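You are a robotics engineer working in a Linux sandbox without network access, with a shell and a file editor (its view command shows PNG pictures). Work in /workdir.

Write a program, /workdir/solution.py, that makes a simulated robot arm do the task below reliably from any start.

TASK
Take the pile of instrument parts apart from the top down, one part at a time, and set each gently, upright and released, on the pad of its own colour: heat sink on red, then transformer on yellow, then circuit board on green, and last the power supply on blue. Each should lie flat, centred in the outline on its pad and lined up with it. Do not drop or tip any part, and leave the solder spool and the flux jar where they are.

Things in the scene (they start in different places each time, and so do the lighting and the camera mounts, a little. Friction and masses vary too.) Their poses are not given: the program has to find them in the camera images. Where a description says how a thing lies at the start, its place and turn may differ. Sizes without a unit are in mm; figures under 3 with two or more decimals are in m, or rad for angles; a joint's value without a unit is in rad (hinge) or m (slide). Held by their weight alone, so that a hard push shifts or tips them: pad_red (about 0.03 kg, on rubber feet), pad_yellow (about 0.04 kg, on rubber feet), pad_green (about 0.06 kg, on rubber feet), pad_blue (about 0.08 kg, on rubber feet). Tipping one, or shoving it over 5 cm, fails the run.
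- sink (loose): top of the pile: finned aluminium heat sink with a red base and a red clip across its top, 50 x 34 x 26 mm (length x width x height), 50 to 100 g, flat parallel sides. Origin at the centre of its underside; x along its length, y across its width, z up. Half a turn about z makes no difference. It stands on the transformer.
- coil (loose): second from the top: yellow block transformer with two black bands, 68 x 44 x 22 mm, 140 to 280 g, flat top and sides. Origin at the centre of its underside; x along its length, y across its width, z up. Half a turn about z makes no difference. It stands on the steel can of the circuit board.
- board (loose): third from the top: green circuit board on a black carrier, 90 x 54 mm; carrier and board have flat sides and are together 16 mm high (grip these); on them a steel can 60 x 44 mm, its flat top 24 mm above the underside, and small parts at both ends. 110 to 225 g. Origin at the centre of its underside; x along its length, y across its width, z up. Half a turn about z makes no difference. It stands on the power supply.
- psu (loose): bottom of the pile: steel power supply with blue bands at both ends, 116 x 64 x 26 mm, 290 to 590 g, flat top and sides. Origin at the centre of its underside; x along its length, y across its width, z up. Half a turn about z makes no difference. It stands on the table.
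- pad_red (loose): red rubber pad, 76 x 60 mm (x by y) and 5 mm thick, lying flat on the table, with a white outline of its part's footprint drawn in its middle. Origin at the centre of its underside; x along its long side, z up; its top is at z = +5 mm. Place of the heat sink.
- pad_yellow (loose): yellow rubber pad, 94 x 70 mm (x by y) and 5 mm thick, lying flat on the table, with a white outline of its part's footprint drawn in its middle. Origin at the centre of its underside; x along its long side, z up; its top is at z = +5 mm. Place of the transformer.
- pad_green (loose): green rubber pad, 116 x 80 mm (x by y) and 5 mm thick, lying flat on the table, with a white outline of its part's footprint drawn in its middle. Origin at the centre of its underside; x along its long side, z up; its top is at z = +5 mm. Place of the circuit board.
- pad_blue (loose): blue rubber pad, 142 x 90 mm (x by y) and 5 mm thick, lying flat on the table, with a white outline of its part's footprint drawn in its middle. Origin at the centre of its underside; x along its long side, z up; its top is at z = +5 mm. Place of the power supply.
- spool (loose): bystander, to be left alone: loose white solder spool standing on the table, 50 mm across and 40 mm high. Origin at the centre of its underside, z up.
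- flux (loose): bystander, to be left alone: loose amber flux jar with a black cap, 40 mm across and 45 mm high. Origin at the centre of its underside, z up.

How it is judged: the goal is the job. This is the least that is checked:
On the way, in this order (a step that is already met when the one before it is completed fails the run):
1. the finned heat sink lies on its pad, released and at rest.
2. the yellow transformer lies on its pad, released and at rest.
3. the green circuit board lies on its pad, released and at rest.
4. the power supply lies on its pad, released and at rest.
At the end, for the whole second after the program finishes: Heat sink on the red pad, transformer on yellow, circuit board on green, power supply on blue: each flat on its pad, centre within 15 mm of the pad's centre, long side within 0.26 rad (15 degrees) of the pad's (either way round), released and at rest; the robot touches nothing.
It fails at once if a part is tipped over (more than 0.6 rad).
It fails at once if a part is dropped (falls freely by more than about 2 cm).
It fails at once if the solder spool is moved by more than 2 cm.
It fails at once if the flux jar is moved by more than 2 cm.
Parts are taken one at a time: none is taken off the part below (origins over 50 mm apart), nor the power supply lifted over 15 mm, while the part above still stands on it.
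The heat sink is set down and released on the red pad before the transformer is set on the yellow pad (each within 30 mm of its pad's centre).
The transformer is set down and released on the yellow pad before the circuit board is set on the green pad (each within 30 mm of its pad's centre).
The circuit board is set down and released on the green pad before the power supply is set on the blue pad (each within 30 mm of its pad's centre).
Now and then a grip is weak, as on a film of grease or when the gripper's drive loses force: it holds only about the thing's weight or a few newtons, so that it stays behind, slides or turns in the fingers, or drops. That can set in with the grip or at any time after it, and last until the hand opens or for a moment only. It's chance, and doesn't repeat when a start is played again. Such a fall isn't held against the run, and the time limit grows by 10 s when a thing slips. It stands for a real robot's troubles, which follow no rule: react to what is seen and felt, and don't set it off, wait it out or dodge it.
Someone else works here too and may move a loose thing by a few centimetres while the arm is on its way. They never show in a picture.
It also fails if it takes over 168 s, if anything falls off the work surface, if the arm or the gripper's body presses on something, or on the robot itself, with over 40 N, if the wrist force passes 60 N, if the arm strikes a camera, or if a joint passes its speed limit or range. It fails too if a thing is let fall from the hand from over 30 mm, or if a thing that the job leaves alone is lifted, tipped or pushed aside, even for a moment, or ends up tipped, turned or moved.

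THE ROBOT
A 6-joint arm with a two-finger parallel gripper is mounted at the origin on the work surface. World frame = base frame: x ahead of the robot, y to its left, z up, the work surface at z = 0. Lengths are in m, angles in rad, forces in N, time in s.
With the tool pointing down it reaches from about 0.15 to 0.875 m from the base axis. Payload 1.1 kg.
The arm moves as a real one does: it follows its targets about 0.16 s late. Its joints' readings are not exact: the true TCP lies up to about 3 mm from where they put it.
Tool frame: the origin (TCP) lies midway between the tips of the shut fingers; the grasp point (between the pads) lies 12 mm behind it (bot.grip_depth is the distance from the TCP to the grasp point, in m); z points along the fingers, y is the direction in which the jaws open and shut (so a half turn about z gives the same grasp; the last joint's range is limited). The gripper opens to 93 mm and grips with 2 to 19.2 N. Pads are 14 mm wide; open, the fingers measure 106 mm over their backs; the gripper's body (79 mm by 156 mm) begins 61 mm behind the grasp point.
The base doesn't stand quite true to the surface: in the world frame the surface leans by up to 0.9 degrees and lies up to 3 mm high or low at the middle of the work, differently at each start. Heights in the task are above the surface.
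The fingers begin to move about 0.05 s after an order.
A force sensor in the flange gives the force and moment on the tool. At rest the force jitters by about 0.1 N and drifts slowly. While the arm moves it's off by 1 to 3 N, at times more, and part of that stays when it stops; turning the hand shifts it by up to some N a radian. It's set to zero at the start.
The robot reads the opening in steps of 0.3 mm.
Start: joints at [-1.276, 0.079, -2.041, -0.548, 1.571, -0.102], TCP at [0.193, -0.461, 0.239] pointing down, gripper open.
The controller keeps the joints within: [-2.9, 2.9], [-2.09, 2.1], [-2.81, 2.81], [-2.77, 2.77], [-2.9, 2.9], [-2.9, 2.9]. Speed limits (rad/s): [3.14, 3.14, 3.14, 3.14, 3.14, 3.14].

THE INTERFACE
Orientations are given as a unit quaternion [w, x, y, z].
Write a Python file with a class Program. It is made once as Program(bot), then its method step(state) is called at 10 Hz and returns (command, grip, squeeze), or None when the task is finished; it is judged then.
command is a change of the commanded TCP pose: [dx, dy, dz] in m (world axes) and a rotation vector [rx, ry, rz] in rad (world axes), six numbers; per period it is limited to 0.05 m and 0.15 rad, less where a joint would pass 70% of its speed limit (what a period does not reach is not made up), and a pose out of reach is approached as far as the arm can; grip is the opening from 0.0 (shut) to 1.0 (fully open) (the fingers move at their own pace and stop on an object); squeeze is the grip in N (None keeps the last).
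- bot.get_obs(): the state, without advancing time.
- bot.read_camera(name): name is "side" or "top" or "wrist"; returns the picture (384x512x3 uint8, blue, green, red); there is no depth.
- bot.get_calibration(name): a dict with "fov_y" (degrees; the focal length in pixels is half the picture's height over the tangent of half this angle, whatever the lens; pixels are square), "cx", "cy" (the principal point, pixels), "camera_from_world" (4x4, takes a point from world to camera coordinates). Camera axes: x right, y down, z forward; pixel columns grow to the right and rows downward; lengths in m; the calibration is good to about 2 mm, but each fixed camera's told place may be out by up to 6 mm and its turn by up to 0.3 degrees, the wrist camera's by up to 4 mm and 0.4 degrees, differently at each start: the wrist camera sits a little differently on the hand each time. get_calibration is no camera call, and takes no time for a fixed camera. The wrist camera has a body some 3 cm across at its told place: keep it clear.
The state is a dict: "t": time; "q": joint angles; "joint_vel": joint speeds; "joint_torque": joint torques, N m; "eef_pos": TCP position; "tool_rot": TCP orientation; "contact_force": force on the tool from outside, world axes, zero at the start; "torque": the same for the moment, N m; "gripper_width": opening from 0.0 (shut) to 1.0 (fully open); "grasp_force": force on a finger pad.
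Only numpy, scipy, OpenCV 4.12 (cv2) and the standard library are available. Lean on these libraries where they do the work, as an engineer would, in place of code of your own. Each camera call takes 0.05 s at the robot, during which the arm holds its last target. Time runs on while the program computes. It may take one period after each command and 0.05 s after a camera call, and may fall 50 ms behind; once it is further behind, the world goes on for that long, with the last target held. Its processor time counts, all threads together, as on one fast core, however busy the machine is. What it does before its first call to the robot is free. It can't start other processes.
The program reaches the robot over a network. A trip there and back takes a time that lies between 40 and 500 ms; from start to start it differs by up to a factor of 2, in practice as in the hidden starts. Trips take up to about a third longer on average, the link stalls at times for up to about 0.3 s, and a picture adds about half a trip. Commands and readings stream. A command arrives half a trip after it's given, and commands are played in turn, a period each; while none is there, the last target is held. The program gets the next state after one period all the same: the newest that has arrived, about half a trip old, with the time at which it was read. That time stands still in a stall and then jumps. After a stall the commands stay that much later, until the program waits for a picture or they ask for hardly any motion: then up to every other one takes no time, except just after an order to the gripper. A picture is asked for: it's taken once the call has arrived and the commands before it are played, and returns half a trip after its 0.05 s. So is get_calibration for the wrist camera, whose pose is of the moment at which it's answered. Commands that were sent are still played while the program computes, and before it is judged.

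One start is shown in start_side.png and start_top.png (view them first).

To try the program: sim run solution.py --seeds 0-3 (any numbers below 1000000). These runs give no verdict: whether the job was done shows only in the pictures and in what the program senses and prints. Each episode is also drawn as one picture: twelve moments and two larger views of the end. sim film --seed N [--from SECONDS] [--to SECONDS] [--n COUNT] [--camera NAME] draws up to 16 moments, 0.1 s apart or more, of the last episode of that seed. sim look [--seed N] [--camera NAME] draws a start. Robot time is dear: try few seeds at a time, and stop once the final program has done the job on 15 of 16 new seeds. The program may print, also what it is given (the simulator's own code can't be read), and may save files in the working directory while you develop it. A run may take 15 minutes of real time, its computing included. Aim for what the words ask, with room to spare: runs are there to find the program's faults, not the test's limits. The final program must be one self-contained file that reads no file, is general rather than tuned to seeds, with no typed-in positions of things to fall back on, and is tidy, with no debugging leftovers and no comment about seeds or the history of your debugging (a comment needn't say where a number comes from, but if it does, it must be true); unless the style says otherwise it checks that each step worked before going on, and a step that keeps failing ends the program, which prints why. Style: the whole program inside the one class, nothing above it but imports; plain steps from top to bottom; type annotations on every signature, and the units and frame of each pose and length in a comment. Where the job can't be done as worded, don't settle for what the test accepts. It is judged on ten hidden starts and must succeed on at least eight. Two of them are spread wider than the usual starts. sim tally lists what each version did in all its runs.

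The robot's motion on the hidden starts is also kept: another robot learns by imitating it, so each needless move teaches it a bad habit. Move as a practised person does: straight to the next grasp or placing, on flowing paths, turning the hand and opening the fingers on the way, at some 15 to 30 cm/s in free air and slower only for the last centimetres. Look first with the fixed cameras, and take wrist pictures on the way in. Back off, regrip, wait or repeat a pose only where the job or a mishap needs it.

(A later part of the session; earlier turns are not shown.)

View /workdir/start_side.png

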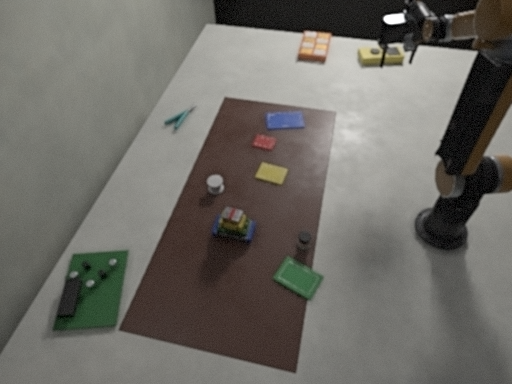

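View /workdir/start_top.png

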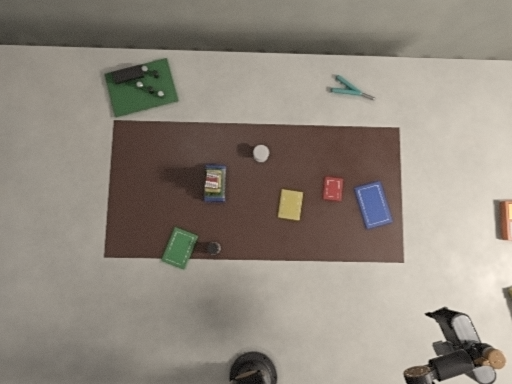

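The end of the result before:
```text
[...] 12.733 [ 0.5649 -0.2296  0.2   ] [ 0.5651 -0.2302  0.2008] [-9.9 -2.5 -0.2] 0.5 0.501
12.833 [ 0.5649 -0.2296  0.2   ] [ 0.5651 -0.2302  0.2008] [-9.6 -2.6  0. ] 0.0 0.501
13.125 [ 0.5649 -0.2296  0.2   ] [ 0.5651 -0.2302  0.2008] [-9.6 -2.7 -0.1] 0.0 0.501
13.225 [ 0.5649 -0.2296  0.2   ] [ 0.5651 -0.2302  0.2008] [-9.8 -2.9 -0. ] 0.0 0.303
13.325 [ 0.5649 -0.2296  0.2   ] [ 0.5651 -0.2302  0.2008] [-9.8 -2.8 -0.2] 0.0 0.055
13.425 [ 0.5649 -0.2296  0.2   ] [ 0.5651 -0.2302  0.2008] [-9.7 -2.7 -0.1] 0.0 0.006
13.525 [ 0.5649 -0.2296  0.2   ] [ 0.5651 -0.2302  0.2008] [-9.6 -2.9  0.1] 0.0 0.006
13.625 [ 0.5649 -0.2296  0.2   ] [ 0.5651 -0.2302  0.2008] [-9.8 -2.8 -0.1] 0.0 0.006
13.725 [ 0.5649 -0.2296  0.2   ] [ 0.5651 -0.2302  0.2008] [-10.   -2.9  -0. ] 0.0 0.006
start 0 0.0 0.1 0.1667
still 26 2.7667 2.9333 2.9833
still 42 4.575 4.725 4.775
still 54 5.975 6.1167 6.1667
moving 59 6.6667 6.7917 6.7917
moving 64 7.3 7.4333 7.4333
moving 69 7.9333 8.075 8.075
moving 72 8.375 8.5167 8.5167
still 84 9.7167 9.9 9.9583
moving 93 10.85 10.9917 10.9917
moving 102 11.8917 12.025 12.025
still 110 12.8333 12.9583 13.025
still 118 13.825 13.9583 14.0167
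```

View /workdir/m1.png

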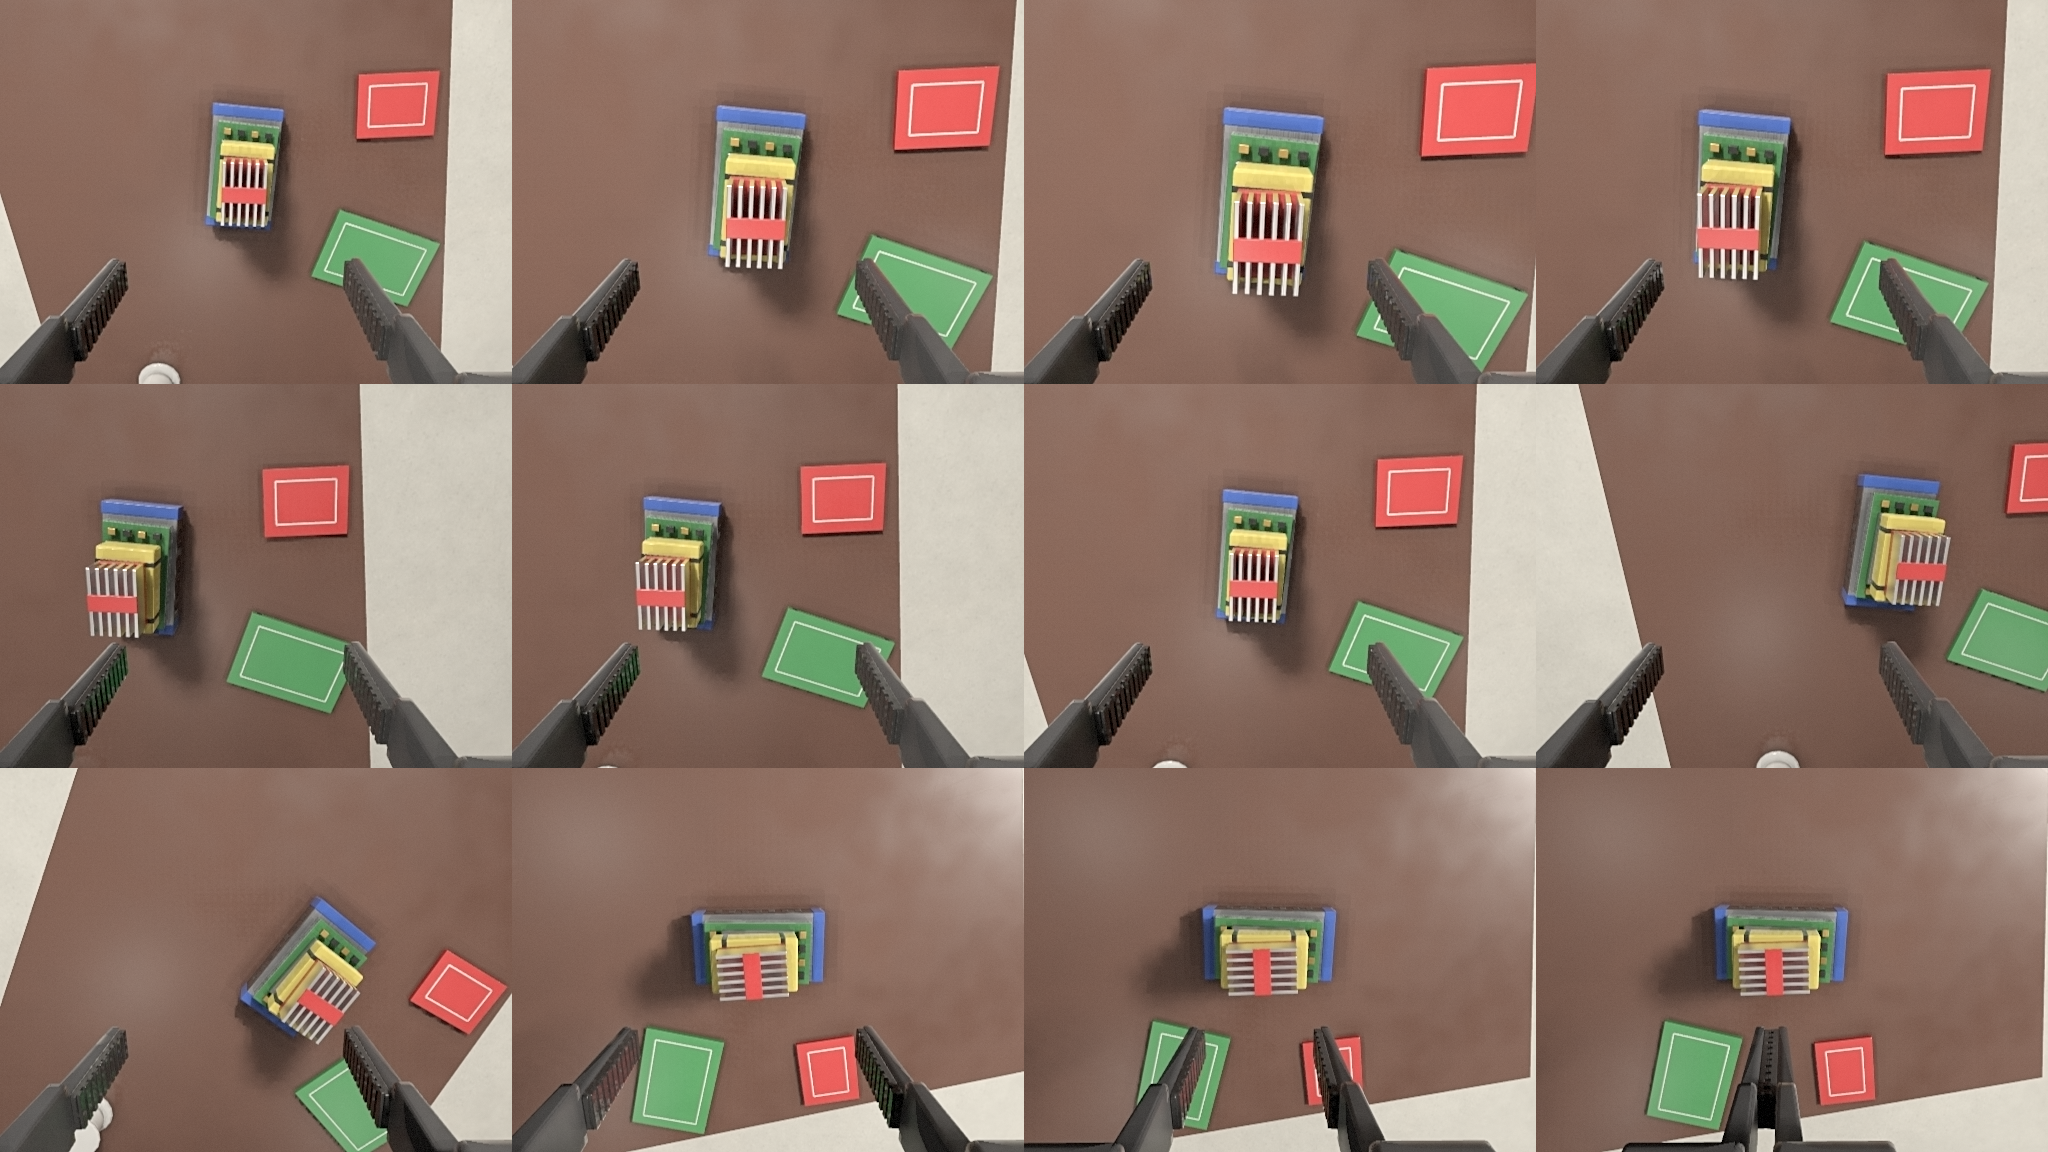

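```bash
cd /workdir; cat > dev/an1.py <<'E'
import pickle,numpy as np,cv2
from scipy.spatial.transform import Rotation as R
np.set_printoptions(precision=4,suppress=True,linewidth=200)
log,pics=pickle.load(open('data/probe1.pkl','rb'))
def T(o):
    T=np.eye(4);T[:3,:3]=R.from_quat(o['tool_rot'],scalar_first=True).as_matrix();T[:3,3]=o['eef_pos'];return T
for p in pics:
    if p['cal']:
        X=np.linalg.inv(T(p['c']))@np.linalg.inv(p['cal']['camera_from_world']);print(X[:3,3],R.from_matrix(X[:3,:3]).as_rotvec())
c=pics[1]['cal'];f=192/np.tan(np.radians(c['fov_y']/2));K=np.array([[f,0,c['cx']],[0,f,c['cy']],[0,0,1]])
for p in pics[1:]:
    im=p['im'].astype(np.float32);red=im[...,2]-im[...,1]
    n,l,s,ce=cv2.connectedComponentsWithStats(cv2.morphologyEx((red>85).astype(np.uint8),cv2.MORPH_CLOSE,np.ones((5,5))))
    i=1+np.argmax(s[1:,4]);vs,us=np.nonzero(l==i)
    out=[]
    for k in 'ab':
        W=T(p[k])@X;d=(W[:3,:3]@np.linalg.inv(K)@np.c_[us,vs,np.ones(len(us))].T).T
        q=W[:3,3]+d*((.005-W[2,3])/d[:,2])[:,None]
        r=cv2.minAreaRect((q[:,:2]*1000).astype(np.float32));out.append(np.r_[r[0],r[1],r[2]].round(1))
    print(p['tag'],*out,p['b']['eef_pos'],p['b']['joint_vel'].round(2))
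z=lambda i,x,y:cv2.resize(pics[i]['im'][y:y+220,x:x+160],None,fx=4,fy=4,interpolation=cv2.INTER_CUBIC)
cv2.imwrite('m1.png',np.vstack([np.hstack([z(3,170,90),z(5,60,80),z(11,165,70)]),np.hstack([z(3,0,164),z(3,330,164),z(0,0,164)])]))
E
python3 dev/an1.py
```

View /workdir/m1.png

```text
[ 0.075   0.0072 -0.1422] [-0.2254 -0.2275  1.558 ]
[ 0.075   0.0072 -0.1423] [-0.2253 -0.2275  1.5581]
[ 0.075   0.0072 -0.1423] [-0.2254 -0.2275  1.5581]
[ 0.075   0.0072 -0.1423] [-0.2253 -0.2275  1.558 ]
[ 0.075   0.0072 -0.1423] [-0.2253 -0.2275  1.5581]
[ 0.075   0.0072 -0.1423] [-0.2253 -0.2275  1.5581]
[ 0.075   0.0072 -0.1423] [-0.2253 -0.2275  1.5581]
still [ 411.5 -271.    59.7   76.    85.8] [ 411.6 -270.9   59.7   76.    85.8] [ 0.565  -0.2303  0.2209] [ 0.  0.  0. -0. -0.  0.]
still [ 410.9 -271.4   59.8   76.2   85.8] [ 410.9 -271.4   59.8   76.2   85.8] [ 0.5652 -0.2302  0.1509] [-0.  0. -0.  0.  0.  0.]
still [ 410.2 -271.5   59.8   77.7   85.7] [ 410.2 -271.5   59.8   77.7   85.7] [ 0.5652 -0.2303  0.121 ] [-0. -0. -0. -0.  0.  0.]
moving [ 420.1 -272.2   58.5   74.4   85.9] [ 398.6 -270.9   61.4   78.    85.8] [ 0.5276 -0.2298  0.1507] [-0.11 -0.45 -0.29  0.14  0.   -0.1 ]
moving [ 416.1 -272.1   58.6   74.5   85.7] [ 406.  -271.5   60.    76.2   85.6] [ 0.4687 -0.2302  0.1985] [-0.04 -0.15 -0.07  0.08  0.   -0.04]
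moving [ 401.  -271.6   59.5   75.6   85.7] [ 423.2 -271.6   59.4   75.6   85.8] [ 0.5094 -0.2307  0.201 ] [0.14 0.33 0.43 0.1  0.   0.13]
moving [ 400.1 -271.1   59.7   76.1   85.8] [ 428.1 -271.2   59.6   76.    85.9] [ 0.5713 -0.2307  0.2013] [0.14 0.37 0.53 0.15 0.   0.12]
still [ 431.8 -271.8   59.2   37.9   86.6] [ 432.  -271.7   59.2   37.9   86.6] [ 0.665  -0.2302  0.2009] [-0.  0.  0.  0. -0. -0.]
moving [ 414.4 -253.4   59.4   76.8   81.3] [ 410.2 -289.5   76.8   59.4    0.9] [ 0.6224 -0.229   0.1997] [-0.05 -0.16 -0.24 -0.08 -0.   -1.08]
moving [ 409.9 -267.    59.8   77.2   84.3] [ 408.6 -275.    59.8   77.2   87.2] [ 0.5672 -0.2293  0.2001] [-0.01 -0.03 -0.05 -0.02 -0.   -0.25]
still [ 531.7 -218.9   16.5   47.3   79. ] [ 531.7 -218.9   16.5   47.3   78.9] [ 0.5651 -0.2302  0.2008] [-0. -0. -0. -0.  0. -0.]
still [ 409.  -272.    59.4   77.4   85.7] [ 409.  -272.    59.4   77.4   85.7] [ 0.5651 -0.2302  0.2008] [-0. -0. -0. -0. -0.  0.]
```

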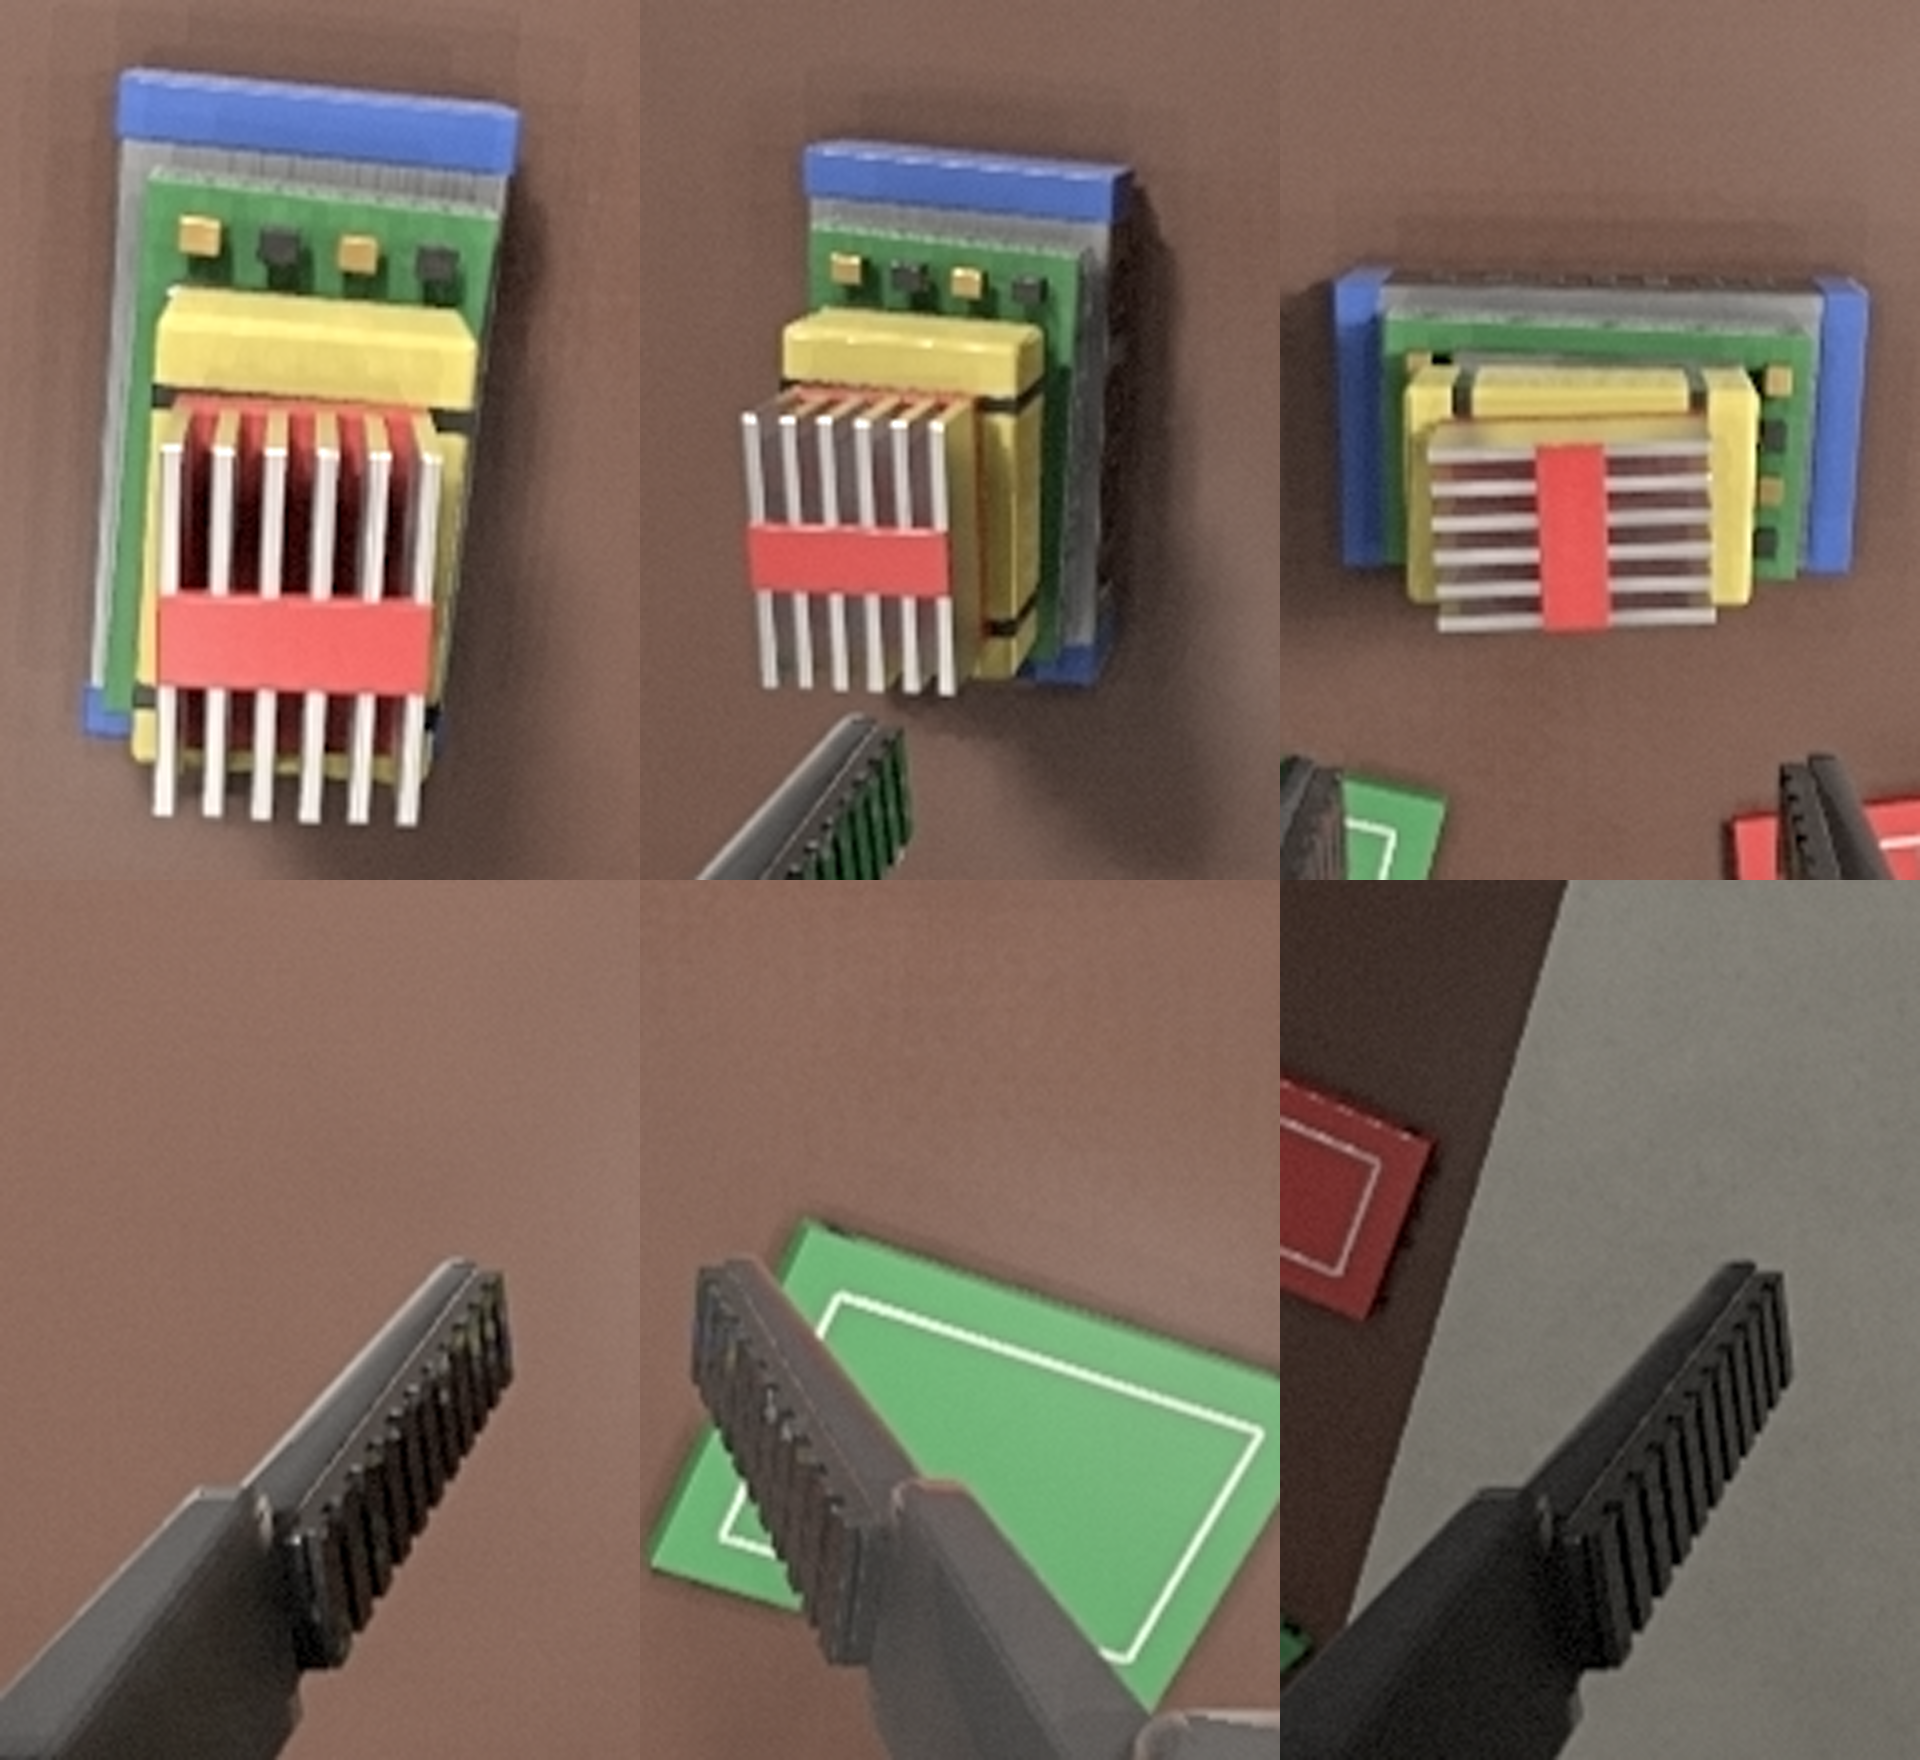

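```bash
cd /workdir; cat > dev/util.py <<'E'
import pickle,numpy as np,cv2
from scipy.spatial.transform import Rotation as R
np.set_printoptions(precision=4,suppress=True,linewidth=200)
def T(o):
    T=np.eye(4);T[:3,:3]=R.from_quat(o['tool_rot'],scalar_first=True).as_matrix();T[:3,3]=o['eef_pos'];return T
def Kof(c):
    f=192/np.tan(np.radians(c['fov_y']/2));return np.array([[f,0,c['cx']],[0,f,c['cy']],[0,0,1]])
def rect(im,P,x,y,z,yaw,hw=.08,hh=.055,s=.00025,grid=True):
    c,sn=np.cos(yaw),np.sin(yaw);W,H=int(2*hw/s),int(2*hh/s)
    A=np.array([[c,-sn,x],[sn,c,y],[0,0,z],[0,0,1]])@np.array([[s,0,-hw],[0,-s,hh],[0,0,1]])
    o=cv2.warpPerspective(im,P@A,(W,H),flags=cv2.WARP_INVERSE_MAP|cv2.INTER_CUBIC)
    if grid:
        for i in range(-10,11):
            for j in range(-10,11):
                cv2.circle(o,(int(round((i*.01+hw)/s)),int(round((hh-j*.01)/s))),3 if i==j==0 else 1,(255,255,0),-1)
    return o
E
cat > dev/an2.py <<'E'
from util import *
log,pics=pickle.load(open('data/probe1.pkl','rb'))
p=pics[1];X=np.linalg.inv(T(p['c']))@np.linalg.inv(p['cal']['camera_from_world']);K=Kof(p['cal'])
rows=[]
for i in (2,12):
    P=K@np.linalg.inv(T(pics[i]['b'])@X)[:3]
    rows.append(np.hstack([rect(pics[i]['im'],P,.565,-.23,z,-np.pi/2-.12) for z in (.098,.072,.026)]))
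cv2.imwrite('m1.png',np.vstack(rows))
d=pickle.load(open('data/start0.pkl','rb'));c=d['top'][1];P=Kof(c)@c['camera_from_world'][:3]
o=rect(d['top'][0],P,.5,0,.005,0,.3,.5,.002,False);hsv=cv2.cvtColor(o,cv2.COLOR_BGR2HSV)
n,l,s,ce=cv2.connectedComponentsWithStats(cv2.morphologyEx(((hsv[...,1]>90)&(hsv[...,2]>135)).astype(np.uint8),cv2.MORPH_CLOSE,np.ones((5,5))))
for i in range(1,n):
    if s[i,4]>300:
        v,u=np.nonzero(l==i);print(cv2.minAreaRect(np.c_[200+u*2,500-v*2].astype(np.float32)),o[l==i].mean(0))
E
PYTHONPATH=dev python3 dev/an2.py
```

View /workdir/m1.png

```text
Traceback (most recent call last):
  File "/workdir/dev/an2.py", line 1, in <module>
    from util import *
  File "/workdir/dev/util.py", line 1, in <module>
    import pickle,numpy as np,cv2
ModuleNotFoundError: No module named 'cv2'
```

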